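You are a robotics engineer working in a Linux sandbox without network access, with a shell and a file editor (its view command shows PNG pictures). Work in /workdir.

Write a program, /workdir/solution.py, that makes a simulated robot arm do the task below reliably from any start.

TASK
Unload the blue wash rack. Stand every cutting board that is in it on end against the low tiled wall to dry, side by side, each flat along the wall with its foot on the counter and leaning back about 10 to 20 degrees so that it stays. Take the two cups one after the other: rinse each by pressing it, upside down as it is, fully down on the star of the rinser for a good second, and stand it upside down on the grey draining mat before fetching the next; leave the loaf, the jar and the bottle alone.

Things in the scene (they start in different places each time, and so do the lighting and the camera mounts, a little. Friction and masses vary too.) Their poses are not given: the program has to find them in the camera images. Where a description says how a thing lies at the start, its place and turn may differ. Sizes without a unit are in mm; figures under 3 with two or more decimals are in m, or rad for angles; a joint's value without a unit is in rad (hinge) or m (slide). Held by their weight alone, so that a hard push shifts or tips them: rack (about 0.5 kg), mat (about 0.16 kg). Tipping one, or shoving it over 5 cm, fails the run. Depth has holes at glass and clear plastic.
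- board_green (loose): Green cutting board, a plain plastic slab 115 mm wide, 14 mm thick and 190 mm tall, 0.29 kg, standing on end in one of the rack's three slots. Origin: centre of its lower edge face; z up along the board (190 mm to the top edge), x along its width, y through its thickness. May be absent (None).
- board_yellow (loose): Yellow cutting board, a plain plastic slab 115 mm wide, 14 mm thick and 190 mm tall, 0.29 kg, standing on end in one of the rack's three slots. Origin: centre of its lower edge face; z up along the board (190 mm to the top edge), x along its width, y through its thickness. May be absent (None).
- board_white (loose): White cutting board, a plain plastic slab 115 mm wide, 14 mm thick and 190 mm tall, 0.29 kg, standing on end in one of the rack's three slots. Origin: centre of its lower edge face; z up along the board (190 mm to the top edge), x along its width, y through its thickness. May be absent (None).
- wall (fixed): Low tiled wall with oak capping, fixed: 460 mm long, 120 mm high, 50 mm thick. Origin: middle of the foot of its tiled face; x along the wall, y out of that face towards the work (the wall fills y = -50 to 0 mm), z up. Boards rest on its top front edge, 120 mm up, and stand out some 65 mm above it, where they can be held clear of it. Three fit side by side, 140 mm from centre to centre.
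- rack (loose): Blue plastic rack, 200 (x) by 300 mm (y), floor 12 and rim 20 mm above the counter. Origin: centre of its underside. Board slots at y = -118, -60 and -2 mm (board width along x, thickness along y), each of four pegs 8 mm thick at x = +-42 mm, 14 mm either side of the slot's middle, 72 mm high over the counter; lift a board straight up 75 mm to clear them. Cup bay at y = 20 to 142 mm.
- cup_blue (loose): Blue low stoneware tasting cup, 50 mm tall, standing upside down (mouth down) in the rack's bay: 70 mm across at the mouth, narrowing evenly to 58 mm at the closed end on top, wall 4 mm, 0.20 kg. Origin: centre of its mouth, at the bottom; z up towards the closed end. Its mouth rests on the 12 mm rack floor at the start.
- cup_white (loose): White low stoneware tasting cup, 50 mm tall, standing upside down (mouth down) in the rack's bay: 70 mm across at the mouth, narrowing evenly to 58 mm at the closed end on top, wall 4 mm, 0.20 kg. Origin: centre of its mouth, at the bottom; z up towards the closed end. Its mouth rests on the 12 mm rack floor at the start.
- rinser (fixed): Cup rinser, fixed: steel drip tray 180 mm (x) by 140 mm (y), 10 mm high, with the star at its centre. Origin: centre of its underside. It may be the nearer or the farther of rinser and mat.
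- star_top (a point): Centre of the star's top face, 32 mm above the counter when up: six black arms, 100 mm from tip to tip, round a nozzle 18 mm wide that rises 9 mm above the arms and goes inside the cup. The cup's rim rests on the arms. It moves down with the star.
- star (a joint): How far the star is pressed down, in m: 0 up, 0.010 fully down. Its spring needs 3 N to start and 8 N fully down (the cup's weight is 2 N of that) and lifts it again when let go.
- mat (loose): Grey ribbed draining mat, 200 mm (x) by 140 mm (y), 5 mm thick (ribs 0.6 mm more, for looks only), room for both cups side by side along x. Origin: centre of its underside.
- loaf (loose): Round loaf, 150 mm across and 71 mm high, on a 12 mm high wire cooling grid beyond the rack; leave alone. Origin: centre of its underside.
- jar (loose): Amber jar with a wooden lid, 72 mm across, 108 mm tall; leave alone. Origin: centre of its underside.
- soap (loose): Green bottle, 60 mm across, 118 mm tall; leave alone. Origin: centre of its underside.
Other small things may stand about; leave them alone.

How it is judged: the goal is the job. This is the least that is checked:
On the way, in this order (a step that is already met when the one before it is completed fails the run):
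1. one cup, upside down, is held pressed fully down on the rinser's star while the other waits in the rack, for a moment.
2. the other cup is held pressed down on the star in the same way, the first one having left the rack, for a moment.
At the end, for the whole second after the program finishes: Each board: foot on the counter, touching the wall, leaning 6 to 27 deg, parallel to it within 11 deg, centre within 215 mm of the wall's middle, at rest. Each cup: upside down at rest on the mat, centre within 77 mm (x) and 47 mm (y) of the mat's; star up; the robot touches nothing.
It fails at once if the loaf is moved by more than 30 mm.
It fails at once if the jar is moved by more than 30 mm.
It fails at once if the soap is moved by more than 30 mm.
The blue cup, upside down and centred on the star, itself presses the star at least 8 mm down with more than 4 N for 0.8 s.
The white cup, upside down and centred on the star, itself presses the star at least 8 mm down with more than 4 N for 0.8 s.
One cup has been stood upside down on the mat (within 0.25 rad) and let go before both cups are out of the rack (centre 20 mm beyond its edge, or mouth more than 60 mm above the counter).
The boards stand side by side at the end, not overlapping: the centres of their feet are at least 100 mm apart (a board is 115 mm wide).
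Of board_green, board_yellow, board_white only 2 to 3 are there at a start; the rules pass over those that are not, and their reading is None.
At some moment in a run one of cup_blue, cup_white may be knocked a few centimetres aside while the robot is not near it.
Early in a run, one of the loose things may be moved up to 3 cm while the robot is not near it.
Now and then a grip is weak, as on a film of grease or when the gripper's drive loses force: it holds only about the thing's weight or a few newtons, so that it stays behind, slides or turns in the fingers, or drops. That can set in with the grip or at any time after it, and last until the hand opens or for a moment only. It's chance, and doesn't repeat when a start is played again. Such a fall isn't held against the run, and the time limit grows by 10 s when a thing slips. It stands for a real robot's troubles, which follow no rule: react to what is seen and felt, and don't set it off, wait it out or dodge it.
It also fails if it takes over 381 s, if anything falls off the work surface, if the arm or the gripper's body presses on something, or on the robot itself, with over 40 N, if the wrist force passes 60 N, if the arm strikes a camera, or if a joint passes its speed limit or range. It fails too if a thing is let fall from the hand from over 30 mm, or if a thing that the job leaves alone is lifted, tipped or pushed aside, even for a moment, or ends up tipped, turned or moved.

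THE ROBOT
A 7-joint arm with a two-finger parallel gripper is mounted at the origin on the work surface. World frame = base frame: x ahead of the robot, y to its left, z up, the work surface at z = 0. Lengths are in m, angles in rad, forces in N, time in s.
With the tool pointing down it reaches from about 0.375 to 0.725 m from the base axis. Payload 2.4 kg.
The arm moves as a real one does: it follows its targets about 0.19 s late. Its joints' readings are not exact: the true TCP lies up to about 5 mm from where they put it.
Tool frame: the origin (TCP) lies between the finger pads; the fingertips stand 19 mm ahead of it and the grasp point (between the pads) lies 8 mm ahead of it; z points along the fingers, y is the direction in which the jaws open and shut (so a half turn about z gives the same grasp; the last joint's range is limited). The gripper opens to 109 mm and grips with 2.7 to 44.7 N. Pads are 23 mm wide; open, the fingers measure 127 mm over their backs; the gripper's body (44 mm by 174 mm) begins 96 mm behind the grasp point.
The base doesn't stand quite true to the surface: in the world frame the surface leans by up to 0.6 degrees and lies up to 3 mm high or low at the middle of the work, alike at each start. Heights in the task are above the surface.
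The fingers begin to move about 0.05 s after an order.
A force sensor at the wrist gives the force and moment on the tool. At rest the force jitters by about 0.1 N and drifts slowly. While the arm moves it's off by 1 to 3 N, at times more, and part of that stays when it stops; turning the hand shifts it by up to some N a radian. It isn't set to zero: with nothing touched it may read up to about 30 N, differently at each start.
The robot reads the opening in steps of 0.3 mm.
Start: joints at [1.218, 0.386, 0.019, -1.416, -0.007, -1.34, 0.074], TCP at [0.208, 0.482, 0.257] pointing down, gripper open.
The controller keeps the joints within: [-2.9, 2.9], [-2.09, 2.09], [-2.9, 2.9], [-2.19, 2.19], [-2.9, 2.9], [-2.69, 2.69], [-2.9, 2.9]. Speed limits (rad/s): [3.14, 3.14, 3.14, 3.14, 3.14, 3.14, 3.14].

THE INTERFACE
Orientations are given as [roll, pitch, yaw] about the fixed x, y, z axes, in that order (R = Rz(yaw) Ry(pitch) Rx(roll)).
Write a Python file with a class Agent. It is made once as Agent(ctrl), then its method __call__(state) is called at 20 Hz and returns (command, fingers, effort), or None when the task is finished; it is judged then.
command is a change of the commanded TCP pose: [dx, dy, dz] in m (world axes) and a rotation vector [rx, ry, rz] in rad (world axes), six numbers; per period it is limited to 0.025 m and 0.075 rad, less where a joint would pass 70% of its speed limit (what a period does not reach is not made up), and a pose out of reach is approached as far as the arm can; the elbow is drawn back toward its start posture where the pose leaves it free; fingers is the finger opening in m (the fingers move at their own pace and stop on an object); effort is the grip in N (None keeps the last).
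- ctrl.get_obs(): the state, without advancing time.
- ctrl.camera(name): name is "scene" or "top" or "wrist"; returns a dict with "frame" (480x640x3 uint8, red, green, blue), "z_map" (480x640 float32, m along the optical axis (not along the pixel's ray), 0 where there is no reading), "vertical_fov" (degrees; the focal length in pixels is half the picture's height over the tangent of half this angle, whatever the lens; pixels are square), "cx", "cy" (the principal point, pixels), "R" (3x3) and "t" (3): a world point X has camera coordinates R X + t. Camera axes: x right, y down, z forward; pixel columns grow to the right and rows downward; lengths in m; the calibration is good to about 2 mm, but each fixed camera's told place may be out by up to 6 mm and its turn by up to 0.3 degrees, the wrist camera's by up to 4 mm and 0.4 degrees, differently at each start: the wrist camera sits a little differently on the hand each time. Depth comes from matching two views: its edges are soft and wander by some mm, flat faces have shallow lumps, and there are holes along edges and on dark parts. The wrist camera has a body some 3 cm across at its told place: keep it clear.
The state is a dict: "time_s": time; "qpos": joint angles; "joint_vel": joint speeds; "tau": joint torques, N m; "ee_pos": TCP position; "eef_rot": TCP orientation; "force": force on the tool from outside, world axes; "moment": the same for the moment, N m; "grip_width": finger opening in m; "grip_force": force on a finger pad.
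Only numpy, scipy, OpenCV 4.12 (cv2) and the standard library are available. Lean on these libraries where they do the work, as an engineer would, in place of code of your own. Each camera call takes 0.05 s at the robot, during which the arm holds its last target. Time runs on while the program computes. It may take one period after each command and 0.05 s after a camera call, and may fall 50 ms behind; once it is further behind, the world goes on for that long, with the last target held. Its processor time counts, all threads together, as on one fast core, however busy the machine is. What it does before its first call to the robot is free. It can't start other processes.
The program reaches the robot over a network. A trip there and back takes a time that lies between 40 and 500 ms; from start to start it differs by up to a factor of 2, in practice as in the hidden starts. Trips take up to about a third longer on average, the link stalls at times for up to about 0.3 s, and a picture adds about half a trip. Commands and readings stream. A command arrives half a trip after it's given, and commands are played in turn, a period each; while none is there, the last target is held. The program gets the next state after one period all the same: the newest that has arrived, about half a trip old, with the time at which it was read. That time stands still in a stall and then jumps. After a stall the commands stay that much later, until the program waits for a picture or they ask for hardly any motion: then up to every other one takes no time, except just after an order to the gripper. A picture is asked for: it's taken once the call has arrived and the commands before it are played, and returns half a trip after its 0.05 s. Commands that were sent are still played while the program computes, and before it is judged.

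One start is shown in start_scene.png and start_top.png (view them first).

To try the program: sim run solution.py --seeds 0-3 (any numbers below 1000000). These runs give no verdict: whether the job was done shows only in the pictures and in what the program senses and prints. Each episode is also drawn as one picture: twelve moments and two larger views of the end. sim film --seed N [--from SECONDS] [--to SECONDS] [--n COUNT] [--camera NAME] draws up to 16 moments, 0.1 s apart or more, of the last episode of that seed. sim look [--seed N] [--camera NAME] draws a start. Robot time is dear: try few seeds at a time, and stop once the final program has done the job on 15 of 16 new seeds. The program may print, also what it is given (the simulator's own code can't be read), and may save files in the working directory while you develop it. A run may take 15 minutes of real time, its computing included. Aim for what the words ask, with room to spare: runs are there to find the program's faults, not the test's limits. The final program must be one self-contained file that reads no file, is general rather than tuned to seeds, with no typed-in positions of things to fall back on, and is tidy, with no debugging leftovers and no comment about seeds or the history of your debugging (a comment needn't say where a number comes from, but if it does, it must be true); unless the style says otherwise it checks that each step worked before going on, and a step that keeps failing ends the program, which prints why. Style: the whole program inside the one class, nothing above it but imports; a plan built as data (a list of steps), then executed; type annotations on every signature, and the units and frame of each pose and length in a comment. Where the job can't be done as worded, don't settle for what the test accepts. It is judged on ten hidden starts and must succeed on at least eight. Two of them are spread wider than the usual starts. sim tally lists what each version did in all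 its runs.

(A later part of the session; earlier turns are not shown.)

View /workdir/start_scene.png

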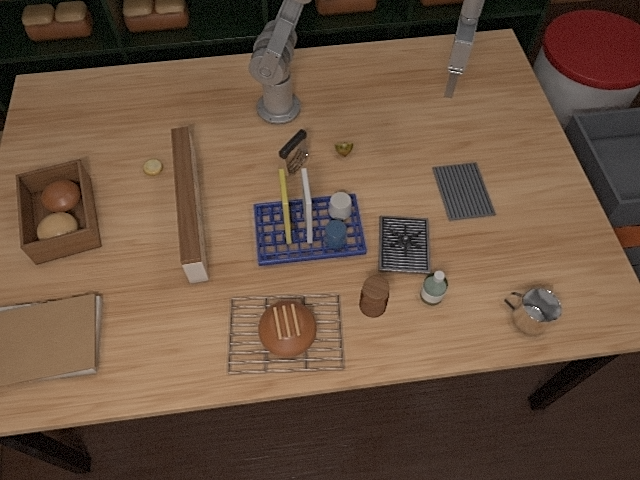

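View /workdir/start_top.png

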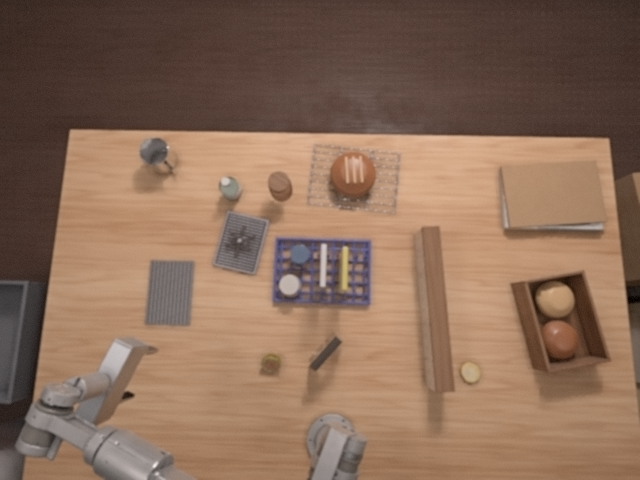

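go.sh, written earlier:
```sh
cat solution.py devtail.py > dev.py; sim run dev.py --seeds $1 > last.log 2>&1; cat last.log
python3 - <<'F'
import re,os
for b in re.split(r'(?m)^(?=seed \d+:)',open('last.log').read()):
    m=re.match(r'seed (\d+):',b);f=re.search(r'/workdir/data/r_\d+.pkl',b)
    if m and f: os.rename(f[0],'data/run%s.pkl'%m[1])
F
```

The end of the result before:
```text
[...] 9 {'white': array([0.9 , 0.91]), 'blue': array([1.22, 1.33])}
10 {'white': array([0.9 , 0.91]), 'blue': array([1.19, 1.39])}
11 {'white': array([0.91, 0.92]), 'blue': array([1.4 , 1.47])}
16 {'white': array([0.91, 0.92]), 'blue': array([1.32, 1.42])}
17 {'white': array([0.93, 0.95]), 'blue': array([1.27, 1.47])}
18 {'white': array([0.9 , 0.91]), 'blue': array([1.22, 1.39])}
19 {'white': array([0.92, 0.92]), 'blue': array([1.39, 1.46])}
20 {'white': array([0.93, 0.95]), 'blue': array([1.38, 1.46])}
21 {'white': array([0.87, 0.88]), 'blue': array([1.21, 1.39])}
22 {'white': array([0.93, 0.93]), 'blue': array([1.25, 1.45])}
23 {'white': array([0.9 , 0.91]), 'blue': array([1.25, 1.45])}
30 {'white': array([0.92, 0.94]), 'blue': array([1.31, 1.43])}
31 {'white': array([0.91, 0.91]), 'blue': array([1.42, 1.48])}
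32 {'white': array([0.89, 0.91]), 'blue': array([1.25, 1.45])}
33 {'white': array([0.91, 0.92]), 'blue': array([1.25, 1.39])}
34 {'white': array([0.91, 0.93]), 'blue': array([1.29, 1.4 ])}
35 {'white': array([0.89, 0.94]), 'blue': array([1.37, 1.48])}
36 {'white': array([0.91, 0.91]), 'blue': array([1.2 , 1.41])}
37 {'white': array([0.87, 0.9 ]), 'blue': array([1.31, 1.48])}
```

```bash
cd /workdir; cat > ends.py <<'E'
import re,sys,cv2,numpy as np
fs=re.findall(r'picture: (\S+)',open(sys.argv[1]).read())
ims=[cv2.imread(f)[-450:] for f in fs]
cv2.imwrite('pics/a.png',np.vstack([np.hstack(ims[j:j+2]) for j in range(0,len(ims),2)]))
E
time sim run solution.py --seeds 100-107 | tee f1.log; python3 ends.py f1.log
```

View /workdir/pics/a.png

```text
seed 100: ran (78.1 s, 1.5 s of it while the program computed)
  peaks (forces smoothed over 0.04 s; joint_speed as a share of its limit): {'wrist_N': 15.62, 'joint_speed': 0.26}
  printed:
    Done: the boards lean on the wall and both cups are rinsed and on the mat.
seed 101: ran (92.72 s, 1.44 s of it while the program computed)
  peaks (forces smoothed over 0.04 s; joint_speed as a share of its limit): {'wrist_N': 18.14, 'joint_speed': 0.32}
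  printed:
    Done: the boards lean on the wall and both cups are rinsed and on the mat.
seed 102: ran (97.16 s, 1.47 s of it while the program computed)
  peaks (forces smoothed over 0.04 s; joint_speed as a share of its limit): {'wrist_N': 19.62, 'joint_speed': 0.35}
  printed:
    48.0 s, rinse the blue cup and stand it on the mat: it slid in the fingers
    Done: the boards lean on the wall and both cups are rinsed and on the mat.
seed 103: ran (93.36 s, 1.18 s of it while the program computed)
  peaks (forces smoothed over 0.04 s; joint_speed as a share of its limit): {'wrist_N': 18.12, 'joint_speed': 0.3}
  printed:
    Done: the boards lean on the wall and both cups are rinsed and on the mat.
seed 104: ran (92.65 s, 1.27 s of it while the program computed)
  peaks (forces smoothed over 0.04 s; joint_speed as a share of its limit): {'wrist_N': 20.93, 'joint_speed': 0.4}
  printed:
    Done: the boards lean on the wall and both cups are rinsed and on the mat.
seed 105: ran (111.18 s, 1.56 s of it while the program computed)
  peaks (forces smoothed over 0.04 s; joint_speed as a share of its limit): {'wrist_N': 16.98, 'joint_speed': 0.32}
  printed:
    57.8 s, rinse the blue cup and stand it on the mat: it slid in the fingers
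    85.5 s, rinse the white cup and stand it on the mat: it slid in the fingers
    Done: the boards lean on the wall and both cups are rinsed and on the mat.
seed 106: ran (87.55 s, 0.88 s of it while the program computed)
  peaks (forces smoothed over 0.04 s; joint_speed as a share of its limit): {'wrist_N': 16.71, 'joint_speed': 0.33}
  printed:
    Done: the boards lean on the wall and both cups are rinsed and on the mat.
seed 107: ran (93.96 s, 1.27 s of it while the program computed)
  peaks (forces smoothed over 0.04 s; joint_speed as a share of its limit): {'wrist_N': 21.84, 'joint_speed': 0.36}
  printed:
    Done: the boards lean on the wall and both cups are rinsed and on the mat.
seed 100 drawn, picture: /workdir/pics/film_49_100.png
seed 101 drawn, picture: /workdir/pics/film_49_101.png
seed 102 drawn, picture: /workdir/pics/film_49_102.png
seed 103 drawn, picture: /workdir/pics/film_49_103.png
seed 104 drawn, picture: /workdir/pics/film_49_104.png
seed 105 drawn, picture: /workdir/pics/film_49_105.png
seed 106 drawn, picture: /workdir/pics/film_49_106.png
seed 107 drawn, picture: /workdir/pics/film_49_107.png
8 run

real	17m39.944s
user	0m0.090s
sys	0m0.032s
```

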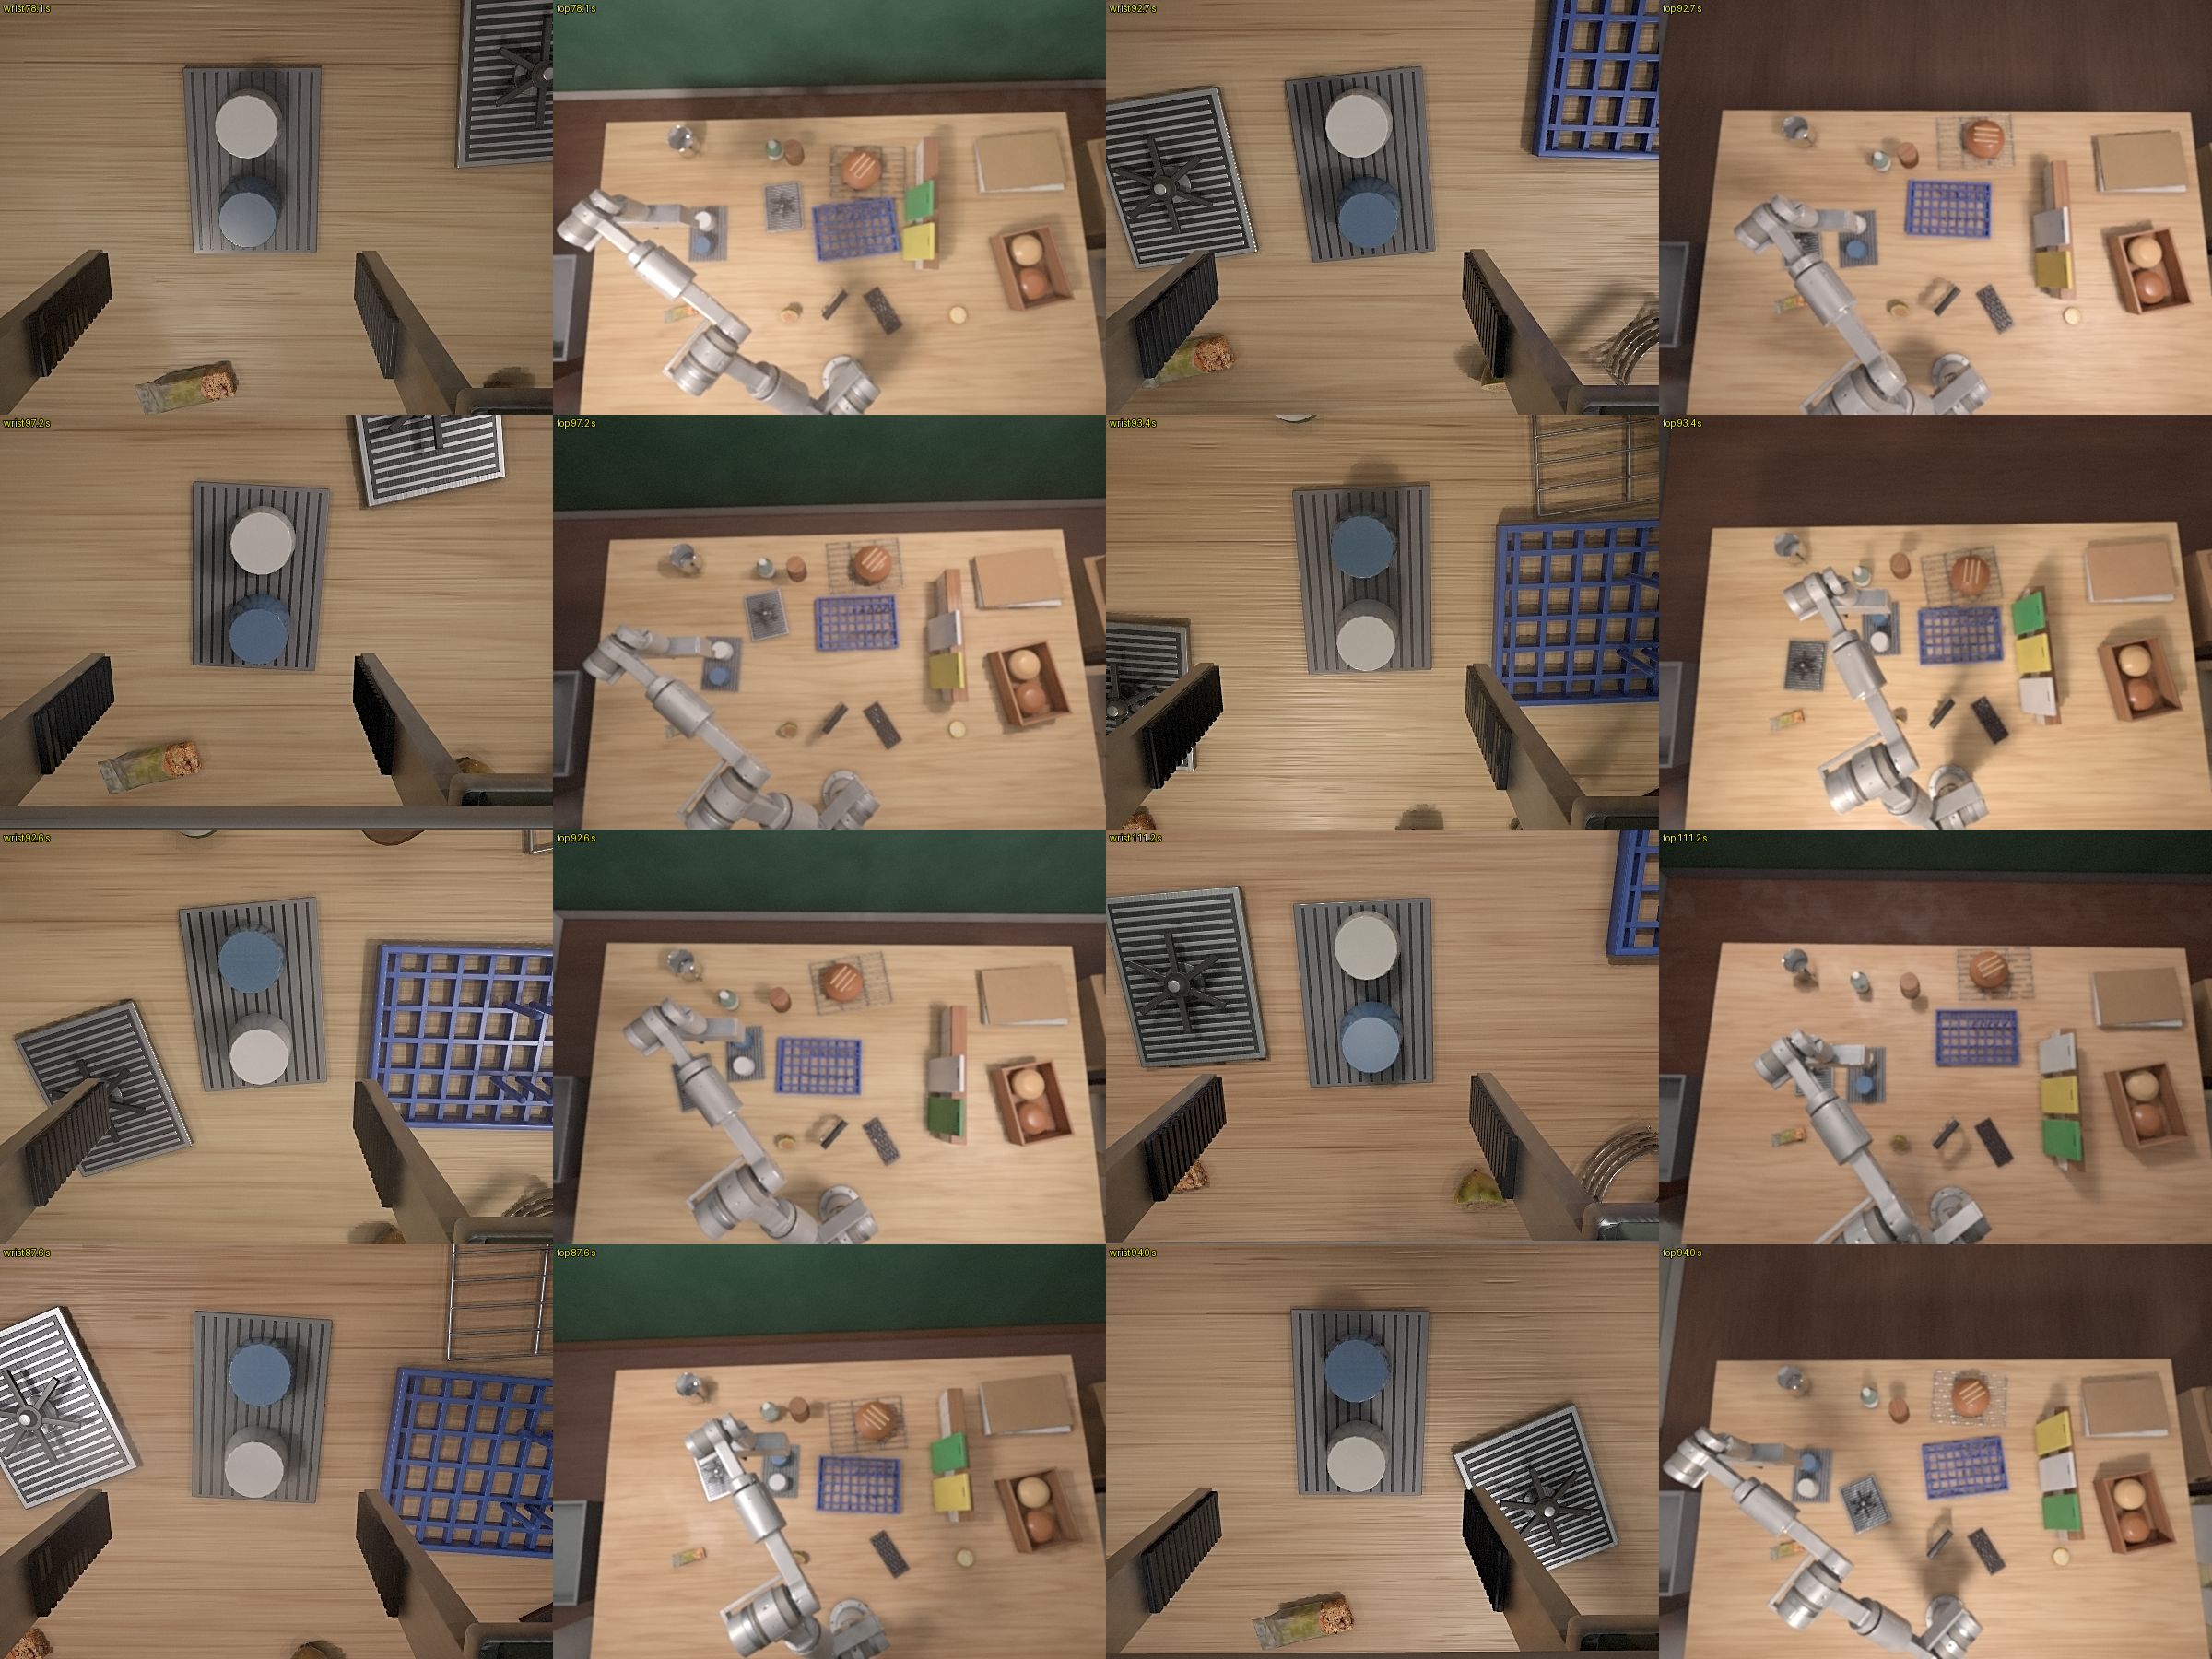

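```bash
cd /workdir; time sim run solution.py --seeds 108-115 | tee f2.log; python3 ends.py f2.log; sim tally
```

View /workdir/pics/a.png

```bash
cd /workdir; sed -n 258,585p solution.py
```

```text
seed 108: ran (90.48 s, 0.92 s of it while the program computed)
  peaks (forces smoothed over 0.04 s; joint_speed as a share of its limit): {'wrist_N': 17.42, 'joint_speed': 0.3}
  printed:
    Done: the boards lean on the wall and both cups are rinsed and on the mat.
seed 109: ran (84.05 s, 0.71 s of it while the program computed)
  peaks (forces smoothed over 0.04 s; joint_speed as a share of its limit): {'wrist_N': 16.78, 'joint_speed': 0.3}
  printed:
    Done: the boards lean on the wall and both cups are rinsed and on the mat.
seed 110: ran (101.74 s, 1.01 s of it while the program computed)
  peaks (forces smoothed over 0.04 s; joint_speed as a share of its limit): {'wrist_N': 18.37, 'joint_speed': 0.29}
  printed:
    57.5 s, rinse the blue cup and stand it on the mat: it slid in the fingers
    Done: the boards lean on the wall and both cups are rinsed and on the mat.
seed 111: ran (100.15 s, 0.66 s of it while the program computed)
  peaks (forces smoothed over 0.04 s; joint_speed as a share of its limit): {'wrist_N': 17.77, 'joint_speed': 0.31}
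  printed:
    72.2 s, rinse the white cup and stand it on the mat: it slid in the fingers
    Done: the boards lean on the wall and both cups are rinsed and on the mat.
seed 112: ran (105.19 s, 1.13 s of it while the program computed)
  peaks (forces smoothed over 0.04 s; joint_speed as a share of its limit): {'wrist_N': 16.29, 'joint_speed': 0.31}
  printed:
    44.5 s, rinse the blue cup and stand it on the mat: it slid in the fingers
    Done: the boards lean on the wall and both cups are rinsed and on the mat.
seed 113: ran (80.68 s, 1.1 s of it while the program computed)
  peaks (forces smoothed over 0.04 s; joint_speed as a share of its limit): {'wrist_N': 16.92, 'joint_speed': 0.4}
  printed:
    Done: the boards lean on the wall and both cups are rinsed and on the mat.
seed 114: ran (96.03 s, 0.94 s of it while the program computed)
  peaks (forces smoothed over 0.04 s; joint_speed as a share of its limit): {'wrist_N': 17.82, 'joint_speed': 0.3}
  printed:
    Done: the boards lean on the wall and both cups are rinsed and on the mat.
seed 115: ran (101.12 s, 0.9 s of it while the program computed)
  peaks (forces smoothed over 0.04 s; joint_speed as a share of its limit): {'wrist_N': 18.19, 'joint_speed': 0.31}
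  printed:
    Done: the boards lean on the wall and both cups are rinsed and on the mat.
seed 108 drawn, picture: /workdir/pics/film_57_108.png
seed 109 drawn, picture: /workdir/pics/film_57_109.png
seed 110 drawn, picture: /workdir/pics/film_57_110.png
seed 111 drawn, picture: /workdir/pics/film_57_111.png
seed 112 drawn, picture: /workdir/pics/film_57_112.png
seed 113 drawn, picture: /workdir/pics/film_57_113.png
seed 114 drawn, picture: /workdir/pics/film_57_114.png
seed 115 drawn, picture: /workdir/pics/film_57_115.png
8 run
version 1, cap.py: 16 runs, on seeds 0-15; peak wrist force 0 N, highest fall 0 mm, largest shift of a thing to be left alone 0 mm
version 2, ex.py: 2 runs, on seeds 3-4; peak wrist force 3 N, highest fall 0 mm, largest shift of a thing to be left alone 0 mm
version 3, dev.py: 2 runs, on seeds 3-4; peak wrist force 7 N, highest fall 0 mm, largest shift of a thing to be left alone 0 mm
version 4, tm.py: 1 runs, on seeds 4; peak wrist force 0 N, highest fall 0 mm, largest shift of a thing to be left alone 0 mm
version 5, dev.py: 4 runs, on seeds 8-11; peak wrist force 47 N, highest fall 0 mm, largest shift of a thing to be left alone 0 mm
version 6, dev.py: 8 runs, on seeds 16-23; peak wrist force 24 N, highest fall 0 mm, largest shift of a thing to be left alone 0 mm
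version 7, dev.py: 8 runs, on seeds 30-37; peak wrist force 24 N, highest fall 0 mm, largest shift of a thing to be left alone 0 mm
version 8, solution.py as it stands: 16 runs, on seeds 100-115; peak wrist force 22 N, highest fall 1 mm, largest shift of a thing to be left alone 0 mm

real	16m38.334s
user	0m0.051s
sys	0m0.039s
```

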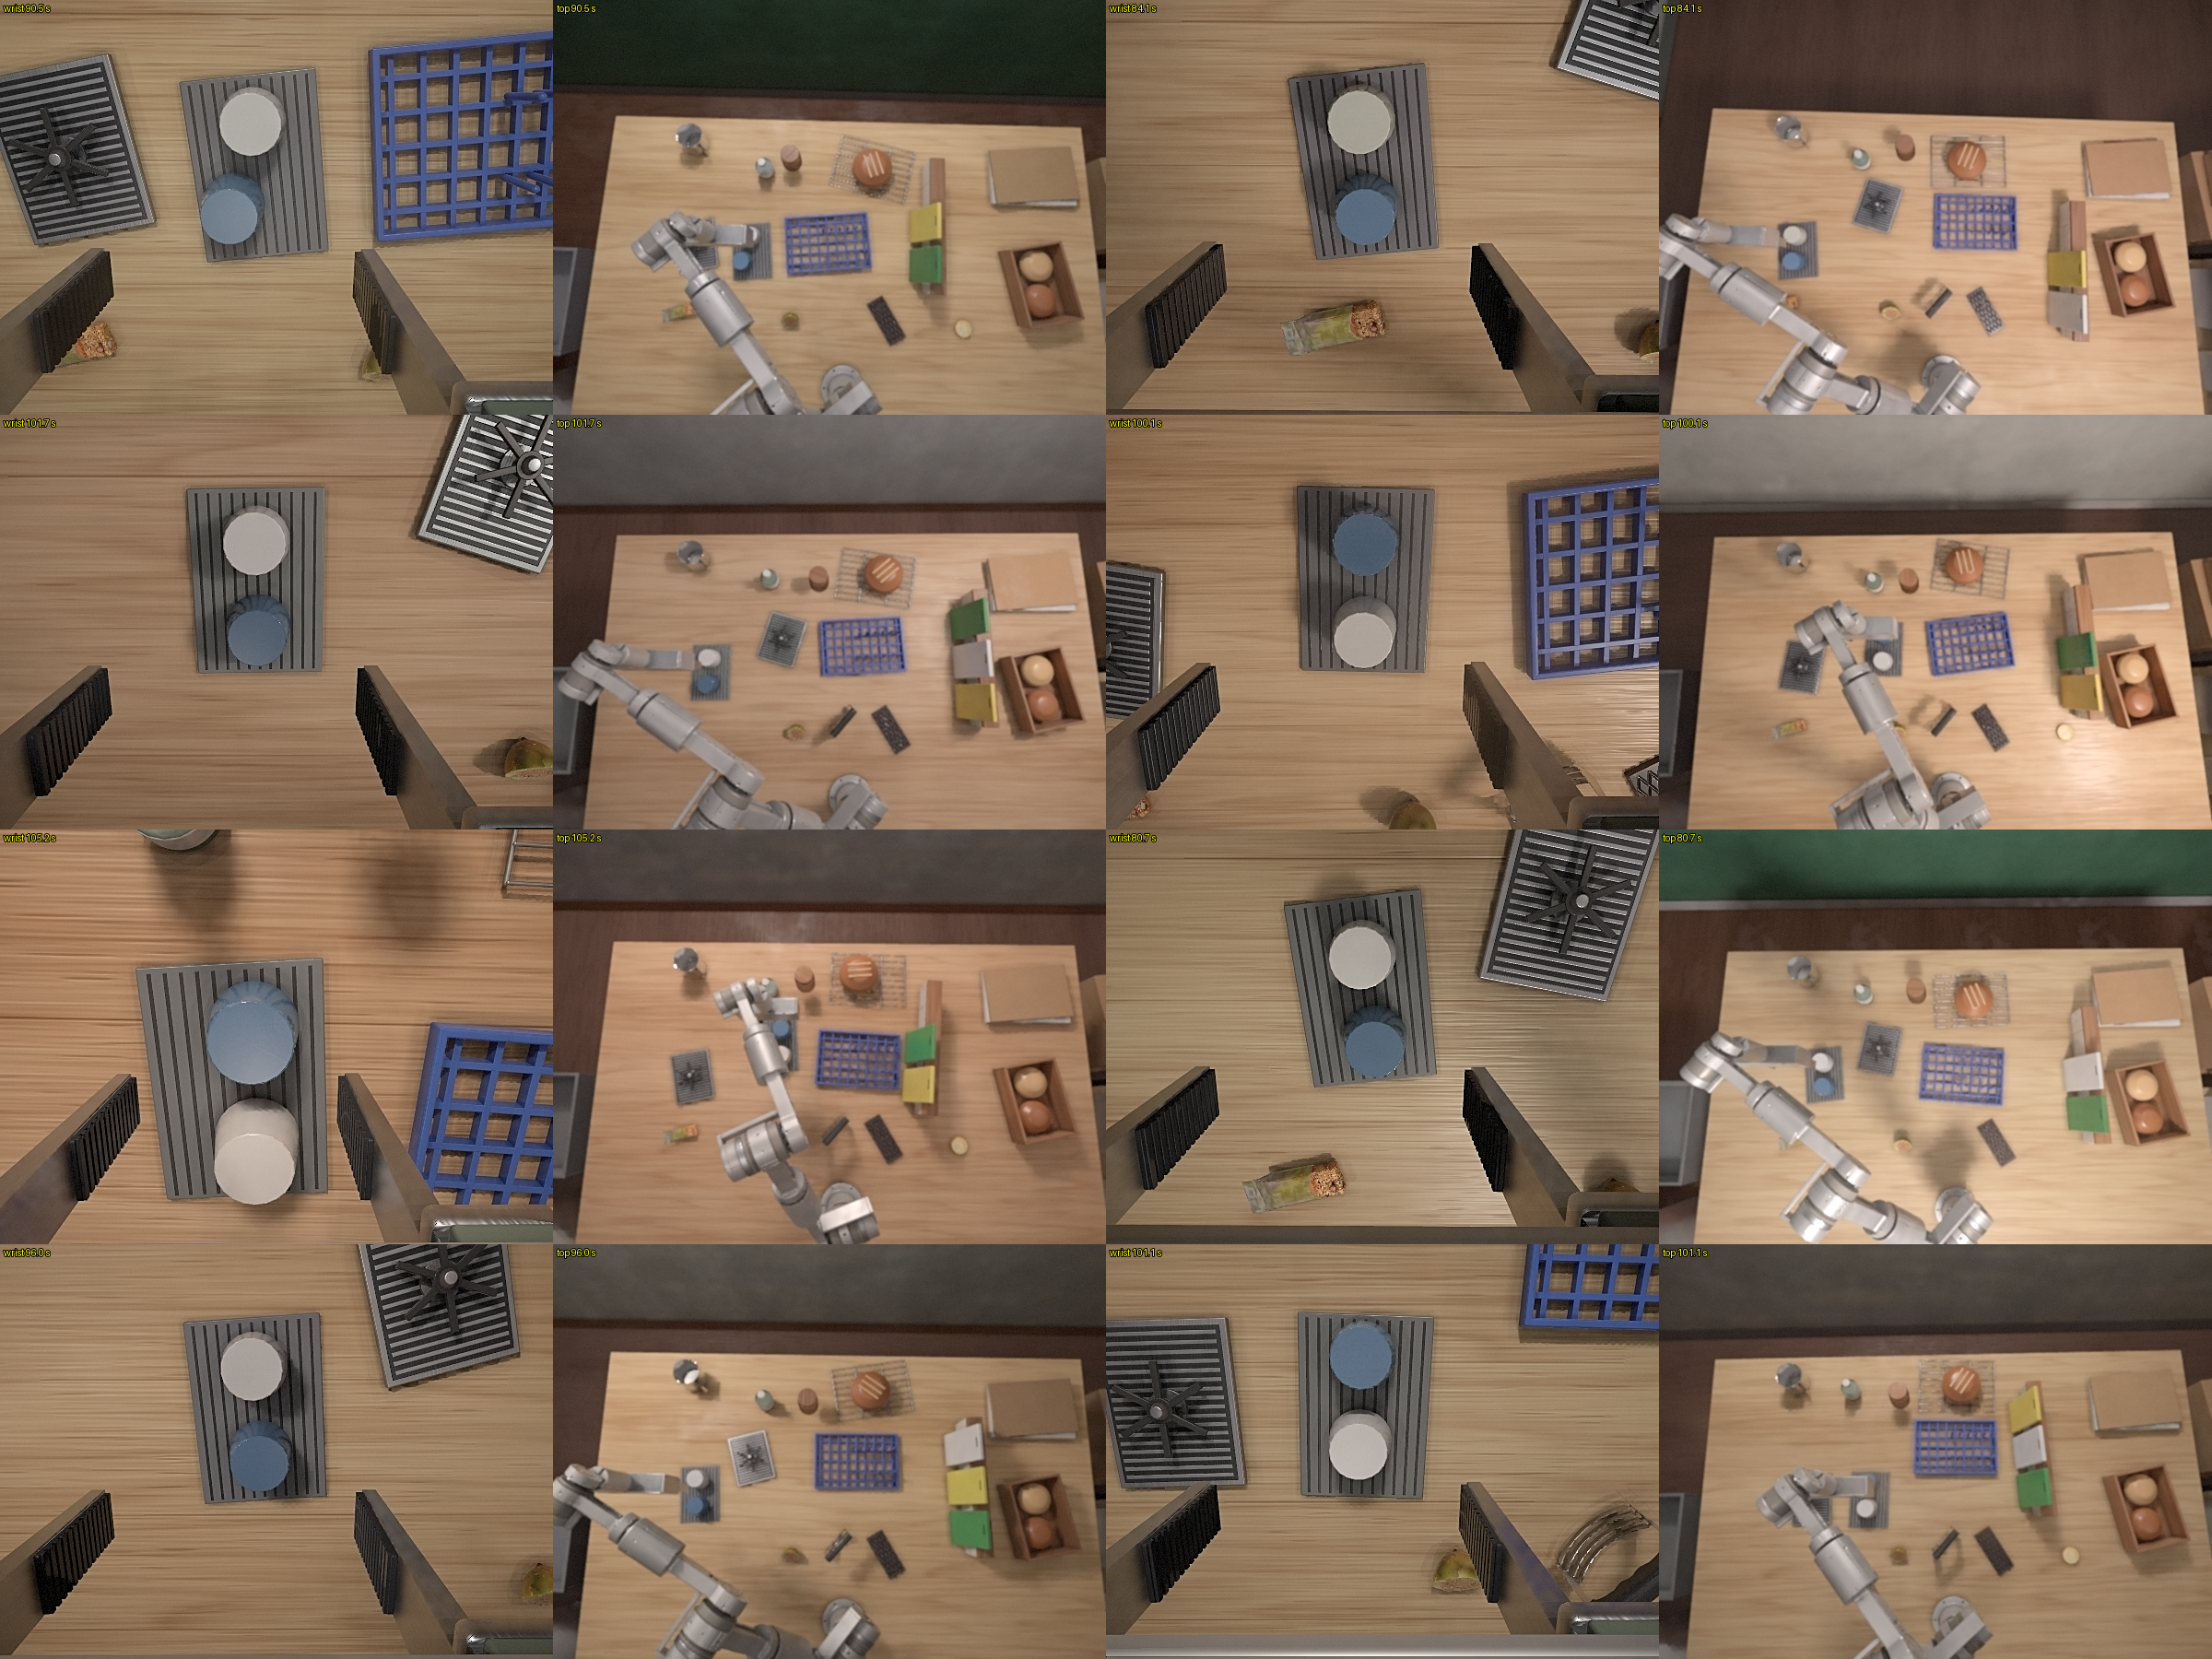

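```text
        self.note_room(view)
        seen = [pose for pose in self.find_boards(view) if self.distance(pose @ grasp, board @ grasp) < 0.025]
        self.require(seen, "the board is no longer where it was")
        board = seen[0]
        self.opening = 0.038
        yield from self.approach(board @ grasp, self.BOARD_BITE)
        yield from self.grip(np.linalg.inv(grasp), 0.009, 0.020)

        # Set it upright about the middle of its slot while drawing it up.
        pivot = np.array([0.0, 0.0, 0.03])  # m, board frame
        upright = self.pose(self.apply(board, pivot) - pivot, yaw=self.yaw_of(board))  # m, world
        yield from self.carry(self.pose([0.0, 0.0, 0.03]) @ upright, 0.07)
        yield from self.check_lift(self.board_surface)

    def lean_board(self) -> Action:
        """Carry the held board to the next place at the wall, set its foot down and let it lean."""
        self.board_out = True
        goal = self.leaning(self.next_place())  # board pose (m, world)
        clear = self.PEG_HEIGHT + 0.022  # m, height of the foot on the way
        yield from self.rise(goal[2, 3] + clear - (self.target @ self.held)[2, 3], 0.1)
        yield from self.wait(0.1)
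        # Head for the wall first and along it later, clear of whatever stands beside the rack.
        along, across, _ = self.into(self.wall, goal[:3, 3]) - self.into(self.wall, (self.target @ self.held)[:3, 3])
        bow = self.wall[:3, :3] @ [-along / 4, across / 8, 0.0]  # m, world
        yield from self.carry(self.pose([0.0, 0.0, clear]) @ goal, 0.2, bow)
        yield from self.carry(self.pose([0.0, 0.0, self.BOARD_BITE]) @ goal, 0.1)
        yield from self.look_in_hand(self.board_surface)
        yield from self.set_down(goal)
        yield from self.release(0.052)
        yield from self.move(self.target @ self.pose([0.0, 0.0, 0.07 / (self.target[:3, 2] @ goal[:3, 2])]), 0.11)
        yield from self.move(self.pose(0.08 * goal[:3, 1]) @ self.target)

    def check_board(self) -> Action:
        """See that the board leans where it was put."""
        boards = self.find_boards((yield from self.glance()))
        self.require(self.note_leaning(boards), "the board does not lean where it was put")

    def find_stray_board(self) -> Action:
        """Look along the wall for a board that was lost on its way; one that stands amiss is fetched next."""
        boards = self.find_boards((yield from self.look_at_wall(self.next_place() - 0.04)))
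        if not self.note_leaning(boards):
            self.boards = [board for board in boards
                           if self.into(self.wall, board[:3, 3])[1] < 0.1 and not self.at_taken_place(board)]

    def note_leaning(self, boards: list) -> bool:
        """Whether one of these board poses (m, world) leans well at the next place, which is then taken."""
        for board in boards:
            local = np.linalg.inv(self.wall) @ board  # m, wall frame
            lean, turn = np.degrees([np.arcsin(-local[1, 2]), self.yaw_of(local)])
            if abs(local[0, 3] - self.next_place()) < 0.016 and 8.5 < lean < 21.5 and abs(turn) < 6:
                self.taken.add(self.next_place())
                self.board_out = False
                return True
        return False

    def at_taken_place(self, board: np.ndarray) -> bool:
        """Whether this board pose (m, world) is that of a board already stood against the wall."""
        x, y, _ = self.into(self.wall, self.apply(board, [0.0, 0.0, self.WALL[2]]))  # m, wall frame
        return y < 0.03 and any(abs(x - place) < 0.05 for place in self.taken)

    def next_place(self) -> float:
        """The first free place along the wall (m, wall frame x)."""
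        return next(place for place in self.WALL_PLACES if place not in self.taken)

    def leaning(self, place: float) -> np.ndarray:
        """Board pose (m, world) for letting go at `place` (m, wall frame x), just short of the wall."""
        heel = np.clip(self.room[place] - self.BOARD[1] - 0.005, 0.024, 0.033)  # m, wall frame y
        lean = np.arctan((heel - 0.004) / self.WALL[2])
        return self.wall @ self.pose([place, heel, 0.0], roll=lean) @ self.pose([0.0, self.BOARD[1] / 2, 0.0])

    # ------------------------------------------------------------------ cup steps

    def fetch_cup(self, colour: str) -> Action:
        """Grip the cup wherever it stands and lift it a little."""
        yield from self.put_back()
        bay = self.rack[:2, 3] + 0.08 * self.wall[:2, 1]  # x, y (m, world)
        for level in (self.LOW, self.HIGH, self.LOW):
            view = yield from self.look_over(self.cups.get(colour, bay), level)
            cup = self.note_cups(view).get(colour)  # m, world
            if cup is not None and level == self.LOW:
                break
            self.require(cup is not None or level == self.LOW, f"the {colour} cup does not stand upside down in view")
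        self.require(cup is not None, f"lost sight of the {colour} cup")
        self.near_cup = self.obstacles(view)[::5]
        self.refresh_mat(colour)
        grasp = self.cup_grasp(view, cup)  # m, cup frame
        self.opening = 0.084
        yield from self.approach(cup @ grasp, self.CUP_BITE + 0.01)
        yield from self.grip(np.linalg.inv(grasp), 0.052, 0.074)
        yield from self.rise(0.018, 0.05)
        yield from self.check_lift(self.cup_surface)

    def rinse_cup(self, colour: str) -> Action:
        """Press the held cup down on the star until the star bottoms, and keep it there."""
        if colour in self.rinsed:
            return
        goal = yield from self.bring_cup(colour, self.star)  # cup pose (m, world)
        enough, width = self.rest_force[2] + self.PRESS_FORCE, self.state["grip_width"]
        yield from self.carry(self.pose([0.0, 0.0, -0.001 - self.STAR_TRAVEL]) @ goal, 0.035)
        pressed = yield from self.push(enough, 0.011)
        start = self.state["time_s"]
        while pressed and self.state["time_s"] < start + self.RINSE_TIME:
            yield from self.wait(self.PERIOD)
            pressed = self.state["force"][2] > enough - 1.5
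        # The cup is a cone, so the fingers spread if they slide down it.
        if not pressed or self.state["grip_width"] > width + 0.003:
            yield from self.release(0.09)
            raise self.StepFailed("the cup did not hold the star fully down")
        self.rinsed.add(colour)
        yield from self.carry(self.pose([0.0, 0.0, 0.018]) @ goal, 0.06)
        self.picked_at = self.star[2]
        yield from self.check_lift(self.cup_surface)

    def drain_cup(self, colour: str) -> Action:
        """Stand the held cup on a free part of the mat."""
        self.refresh_mat(colour)
        goal = yield from self.bring_cup(colour, self.mat_spot(colour))  # cup pose (m, world)
        yield from self.set_down(goal)
        yield from self.release(0.088)
        yield from self.rise(self.LOW - self.target[2, 3], 0.15)
        cup = self.note_cups((yield from self.glance())).get(colour)
        self.require(cup is not None and self.on_mat(cup), "the cup does not stand on the mat")
        self.drained.add(colour)

    def check_cup(self, colour: str) -> Action:
        """Return whether the cup still stands well on the mat."""
        view = yield from self.look_over(self.mat[:2, 3], self.HIGH)
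        mat, cup = self.find_mat(view), self.note_cups(view).get(colour)
        self.mat = self.mat if mat is None else mat
        return cup is not None and self.on_mat(cup)

    def refresh_mat(self, colour: str) -> None:
        """See where the mat and the cup other than this one are now, unless the arm hides them."""
        view = self.look("scene")
        mat = self.find_mat(view)
        if mat is not None and self.distance(mat, self.mat) < 0.06:
            self.mat = self.pose([*self.scene_shift, 0.0]) @ mat
        self.mat[2, 3] = self.star_plane @ [*self.mat[:2, 3], 1.0]
        ends = [blob.centre + self.scene_shift for blob in self.blobs(view, abs(view.height - 0.055) < 0.012)
                if 0.045 < blob.width and blob.length < 0.085]  # x, y (m, world)
        for other in self.drained - {colour}:
            for end in ends:
                if 0.012 < np.linalg.norm(end - self.cups[other]) < 0.08:
                    self.cups[other] = end

    def on_mat(self, cup: np.ndarray) -> bool:
        """Whether a cup at this pose (m, world) stands level and wholly on the mat."""
        return bool(np.all(abs(self.into(self.mat, cup[:3, 3])) < [0.068, 0.038, 0.008]) and cup[2, 2] > 0.99)

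    def cup_grasp(self, view: View, cup: np.ndarray) -> np.ndarray:
        """TCP pose (m, cup frame) whose fingers have the most room round a cup at this pose (m, world)."""
        near = self.into(cup, self.obstacles(view))  # m, cup frame
        radius = np.hypot(near[:, 0], near[:, 1])
        near = near[(near[:, 2] > self.CUP_TALL - self.CUP_BITE - 0.006) & (radius > 0.039) & (radius < 0.12)]
        tree = cKDTree(near[:, :2])
        fingers = np.array([[x, y, 0.0] for x in (-0.01, 0.0, 0.01) for y in (-0.048, 0.048)])  # m, tool frame
        options = []
        for yaw in np.radians(np.arange(-90, 91, 10)):
            grasp = self.pose([0.0, 0.0, self.CUP_TALL - self.CUP_BITE + self.TIP], roll=np.pi, yaw=yaw)
            room = tree.query(self.apply(grasp, fingers)[:, :2], k=[4])[0].min()  # m
            options.append((min(room, 0.016) - 0.003 * abs(yaw), grasp))
        return max(options, key=lambda option: option[0])[1]

    def mat_spot(self, colour: str) -> np.ndarray:
        """A point on the mat's top (m, world) for this cup, within reach and clear of the other cup."""
        local = np.array([[x, y, self.MAT_HEIGHT] for x in np.linspace(-0.062, 0.062, 32)
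                          for y in np.linspace(-0.032, 0.032, 17)])  # m, mat frame
        spots = self.apply(self.mat, local)  # m, world
        score = -np.hypot(abs(local[:, 0]) - 0.046, local[:, 1]) + 0.05 * np.linalg.norm(spots - self.star, axis=1)
        score -= [not self.reachable(self.pose(spot + [0.0, 0.0, 0.11], roll=np.pi)) for spot in spots]
        for other in self.drained - {colour}:
            score += 5 * np.minimum(np.linalg.norm(spots[:, :2] - self.cups[other], axis=1), 0.088)
        return spots[np.argmax(score)]

    def bring_cup(self, colour: str, spot: np.ndarray) -> Action:
        """Carry the held cup, no higher than need be, to above `spot` (m, world).

        Returns the pose (m, world) in which the cup would stand on the spot.
        """
        cup = self.target @ self.held  # m, world
        way = cKDTree(np.linspace(cup[:2, 3], spot[:2], 60))
        things = np.vstack([self.near_cup, self.near_star])  # m, world
        things = things[np.linalg.norm(things[:, :2] - cup[:2, 3], axis=1) > self.CUP_MOUTH + 0.005]
        berth = np.where(things[:, 2] > 0.09, 0.09, 0.048)  # m; of glass things only the lid is seen
        levels = [spot[2], *np.sort(things[way.query(things[:, :2])[0] < berth, 2])[:-8]]  # m, world z
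        levels += [self.mat[2, 3] + self.MAT_HEIGHT + self.CUP_TALL for other in self.drained - {colour}
                   if way.query(self.cups[other])[0] < 0.084]
        level = max(max(levels) + 0.018, cup[2, 3])  # m, world z of the mouth
        yield from self.rise(level - cup[2, 3], 0.1)

        # The jaws end up square to the mat's long side, clear of a neighbouring cup.
        goal = self.pose(spot, yaw=self.yaw_of(cup) - self.yaw_of(self.target) + self.yaw_of(self.mat))
        try:
            yield from self.carry(self.pose([0.0, 0.0, level - spot[2]]) @ goal, 0.22)
            if level - spot[2] > self.CUP_BITE + 0.01:
                yield from self.wait(0.1)
                yield from self.carry(self.pose([0.0, 0.0, self.CUP_BITE]) @ goal, 0.08)
            yield from self.look_in_hand(self.cup_surface)
        finally:
            self.cups[colour] = self.tcp()[:2, 3]
        return goal

    # ------------------------------------------------------------------ motion

    def tcp(self) -> np.ndarray:
        """Measured TCP pose (m, world)."""
        return self.pose(self.state["ee_pos"], *self.state["eef_rot"])

    def command(self, pose: np.ndarray) -> Action:
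        """Spend one period ordering this TCP pose (m, world), and notice if the held thing is gone."""
        turn = Rotation.from_matrix(pose[:3, :3] @ self.target[:3, :3].T).as_rotvec()
        change = np.r_[pose[:3, 3] - self.target[:3, 3], turn]
        self.target = pose
        yield change, self.opening, self.GRIP
        if self.held is not None and self.state["grip_width"] < self.empty_below:
            self.held = None
            self.opening = self.empty_below + 0.03
            yield from self.rise(self.state["ee_pos"][2] - self.target[2, 3], 0.3)
            yield from self.settle()
            raise self.StepFailed("it slipped out of the fingers")

    def wait(self, seconds: float) -> Action:
        for _ in range(round(seconds / self.PERIOD)):
            yield from self.command(self.target)

    def settle(self) -> Action:
        """Wait until the readings show the arm at rest."""
        start = moving = self.state["time_s"]
        while self.state["time_s"] < min(max(start + self.LAG, moving + 0.15), start + 3.0):
            yield from self.command(self.target)
            if np.abs(self.state["joint_vel"]).max() > 0.02:
                moving = self.state["time_s"]

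    def path(self, goal: np.ndarray, speed: float, bow: Any = 0.0) -> list:
        """TCP poses (m, world), one a period, that ease to `goal` at a mean `speed` (m/s) at most.

        Halfway, the path lies off the straight line by the vector `bow` (m, world).
        """
        shift = goal[:3, 3] - self.target[:3, 3]
        turn = Rotation.from_matrix(goal[:3, :3] @ self.target[:3, :3].T).as_rotvec()
        length, angle = np.linalg.norm(shift), np.linalg.norm(turn)
        swing = np.arctan2(goal[1, 3], goal[0, 3]) - np.arctan2(self.target[1, 3], self.target[0, 3])
        last_joint = abs(turn[2] - swing)  # rad, roughly
        seconds = max(length / speed, 2.3 * np.sqrt(length), angle / 0.8, 1.3 * np.sqrt(angle), last_joint / 0.9)
        poses = []
        for share in np.linspace(0.0, 1.0, int(seconds / self.PERIOD) + 2)[1:]:
            eased = share * share * (3 - 2 * share)
            pose = self.pose(self.target[:3, 3] + eased * shift + 4 * eased * (1 - eased) * bow)
            pose[:3, :3] = Rotation.from_rotvec(eased * turn).as_matrix() @ self.target[:3, :3]
            poses.append(pose)
        return poses

    def move(self, goal: np.ndarray, speed: float = 0.3, bow: Any = 0.0) -> Action:
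        """Order the TCP along the `path` to `goal` (m, world); back off if it meets something."""
        start = self.target
        limit = np.linalg.norm(self.state["force"] - self.rest_force) + 18.0  # N
        for pose in self.path(goal, speed, bow):
            yield from self.command(pose)
            if np.linalg.norm(self.state["force"] - self.rest_force) > limit:
                back = self.tcp()  # m, world
                back[:3, 3] += np.clip(start[:3, 3] - back[:3, 3], -0.01, 0.01)
                for retreat in self.path(back, 0.3):
                    yield from self.command(retreat)
                yield from self.settle()
                raise self.StepFailed("the hand ran into something")

    def rise(self, height: float, speed: float) -> Action:
        """Move straight up by `height` (m, world), if that is positive, at a mean `speed` (m/s)."""
        if height > 0.001:
            yield from self.move(self.pose([0.0, 0.0, height]) @ self.target, speed)

    def approach(self, goal: np.ndarray, depth: float) -> Action:
        """Come down to the TCP pose `goal` (m, world), lined up with it for the last `depth` (m)."""
        offset = np.linalg.inv(goal) @ self.target  # m, frame of the goal
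        if np.linalg.norm((goal - self.target)[:2, 3]) > 0.003 or offset[0, 0] < 0.997:
            yield from self.move(self.pose([0.0, 0.0, depth + 0.018]) @ goal)
        yield from self.move(goal, 0.08)

    def carry(self, goal: np.ndarray, speed: float, bow: Any = 0.0) -> Action:
        """Like `move`, but `goal` is the pose (m, world) of the held thing."""
        yield from self.move(goal @ np.linalg.inv(self.held), speed, bow)

    def push(self, force: float, depth: float) -> Action:
        """Creep down by `depth` (m) at most; return whether the upward force reading reached `force` (N)."""
        step = 0.004 * self.PERIOD  # m
        for shift in [step] * round(depth / step) + [0.0] * round(self.LAG / self.PERIOD):
            if self.state["force"][2] > force:
                return True
            yield from self.command(self.pose([0.0, 0.0, -shift]) @ self.target)
        return False

    def set_down(self, goal: np.ndarray) -> Action:
        """Lower the held thing from rest above the pose `goal` (m, world) until its weight is borne."""
        yield from self.carry(self.pose([0.0, 0.0, -0.001]) @ goal, 0.045)
        self.require((yield from self.push(self.rest_force[2] + 2.5, 0.012)), "felt nothing under it")

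    def grip(self, held: np.ndarray, least: float, most: float) -> Action:
        """Close on a thing at pose `held` (m, tool frame) that is between `least` and `most` wide (m)."""
        yield from self.ramp_fingers(least)
        self.opening = 0.0
        start = self.state["time_s"]
        while self.state["time_s"] < start + 1.5 * self.LAG:
            if self.state["grip_force"] > self.GRIP / 2 and self.state["grip_width"] < most:
                break
            yield from self.wait(self.PERIOD)
        width = self.state["grip_width"]
        if not least < width < most:
            yield from self.release(max(most, width) + 0.015)
            raise self.StepFailed(f"the fingers closed to {width * 1000:.0f} mm, not on the thing")
        self.held, self.empty_below, self.picked_at = held, least, (self.target @ held)[2, 3]

    def check_lift(self, surface: Callable) -> Action:
        """See that the thing just lifted has come along; if it has not, let go of it where it stood."""
        before = self.held  # m, tool frame
        yield from self.look_in_hand(surface)
        if self.distance(self.held, before) > 0.008 or abs(self.held - before)[2, 3] > 0.004:
            yield from self.put_back()
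            raise self.StepFailed("it slid in the fingers")

    def put_back(self) -> Action:
        """Lower what the hand holds, if anything, to the level it was picked at and let go."""
        if self.held is not None:
            drop = max((self.target @ self.held)[2, 3] - self.picked_at - 0.001, 0.0)  # m
            yield from self.move(self.pose([0.0, 0.0, -drop]) @ self.target, 0.04)
            yield from self.release(self.state["grip_width"] + 0.024)

    def release(self, opening: float) -> Action:
        """Open the fingers gently to `opening` (m)."""
```

```bash
cd /workdir; a=$(sim film --seed 112 --from 60 --to 105 --n 12 --camera wrist | awk '{print $2}'); b=$(sim film --seed 108 --from 58 --to 90 --n 8 --camera wrist| awk '{print $2}'); cp $a pics/a.png; cp $b pics/b.png; mkdir -p dev; mv cap.py ex.py tm.py p1.py v?.py dev.py devtail.py ed.py u.py show.py ends.py go.sh *.log caplog o dev/; rm -rf data __pycache__; ls
```

View /workdir/pics/a.png

View /workdir/pics/b.png

```text
dev
pics
solution.py
start_scene.png
start_top.png
```

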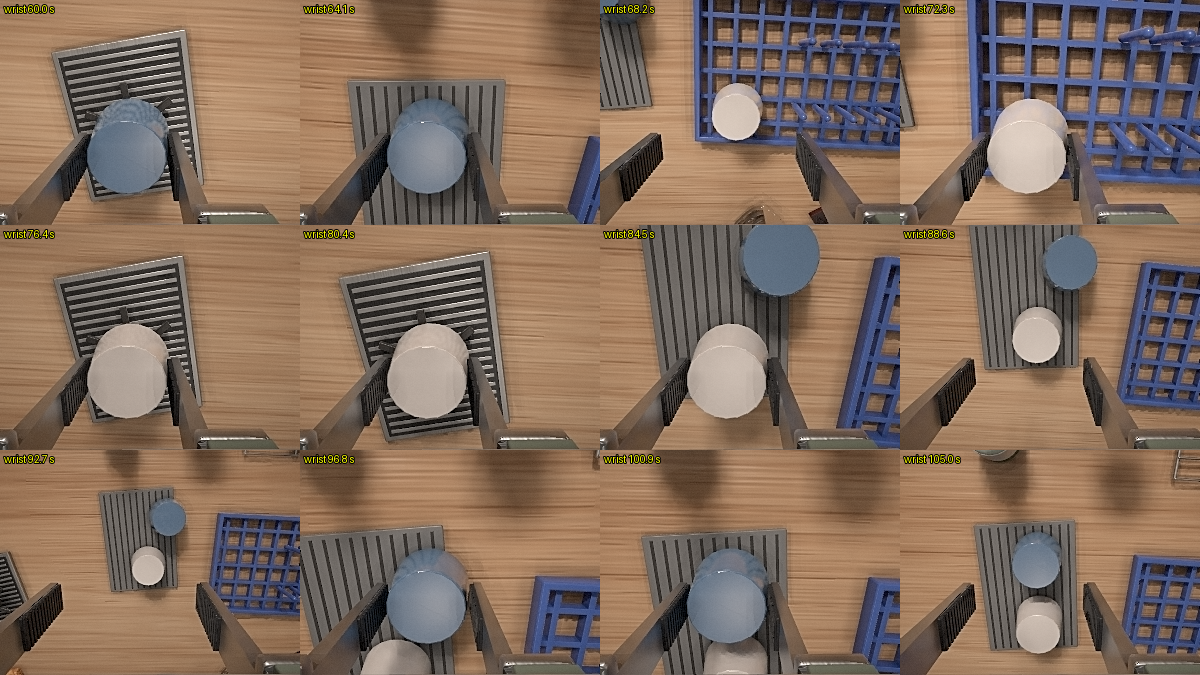

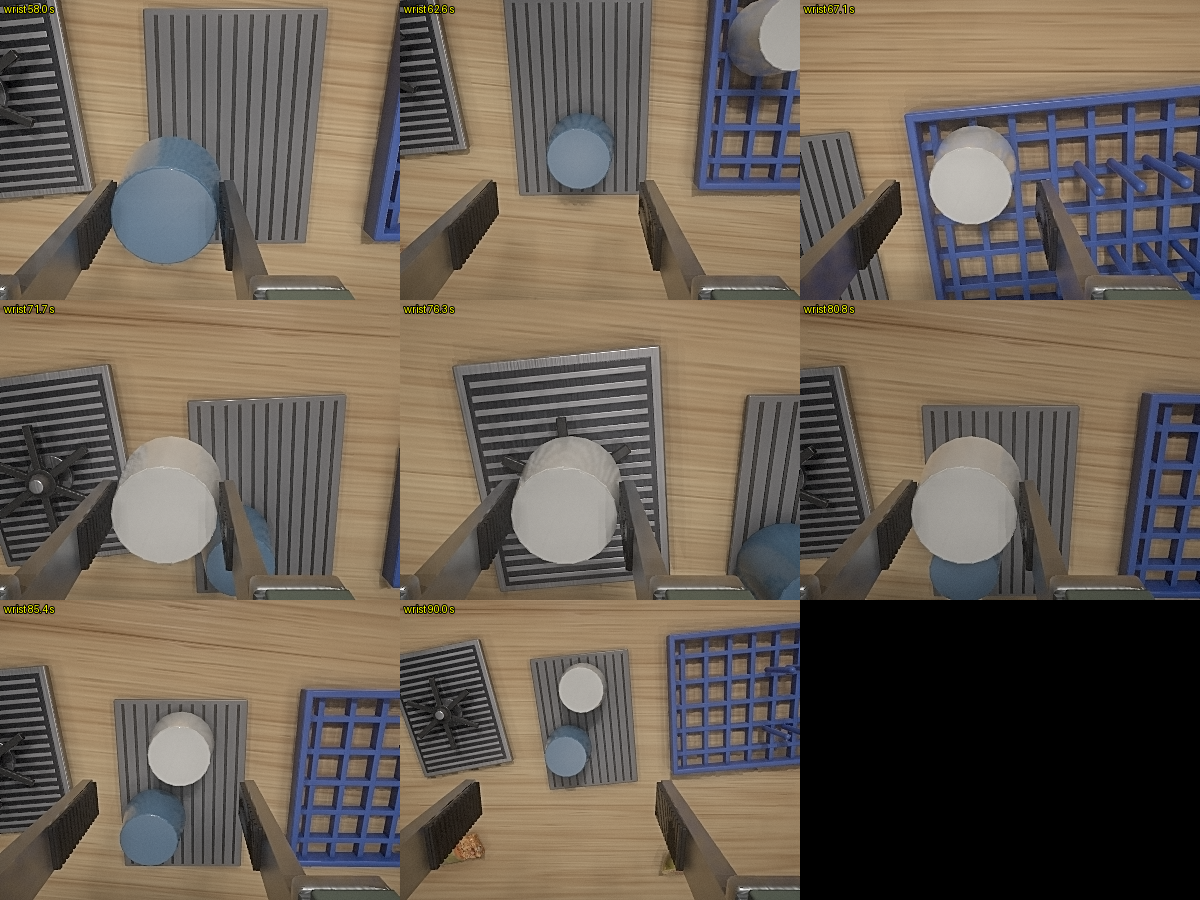

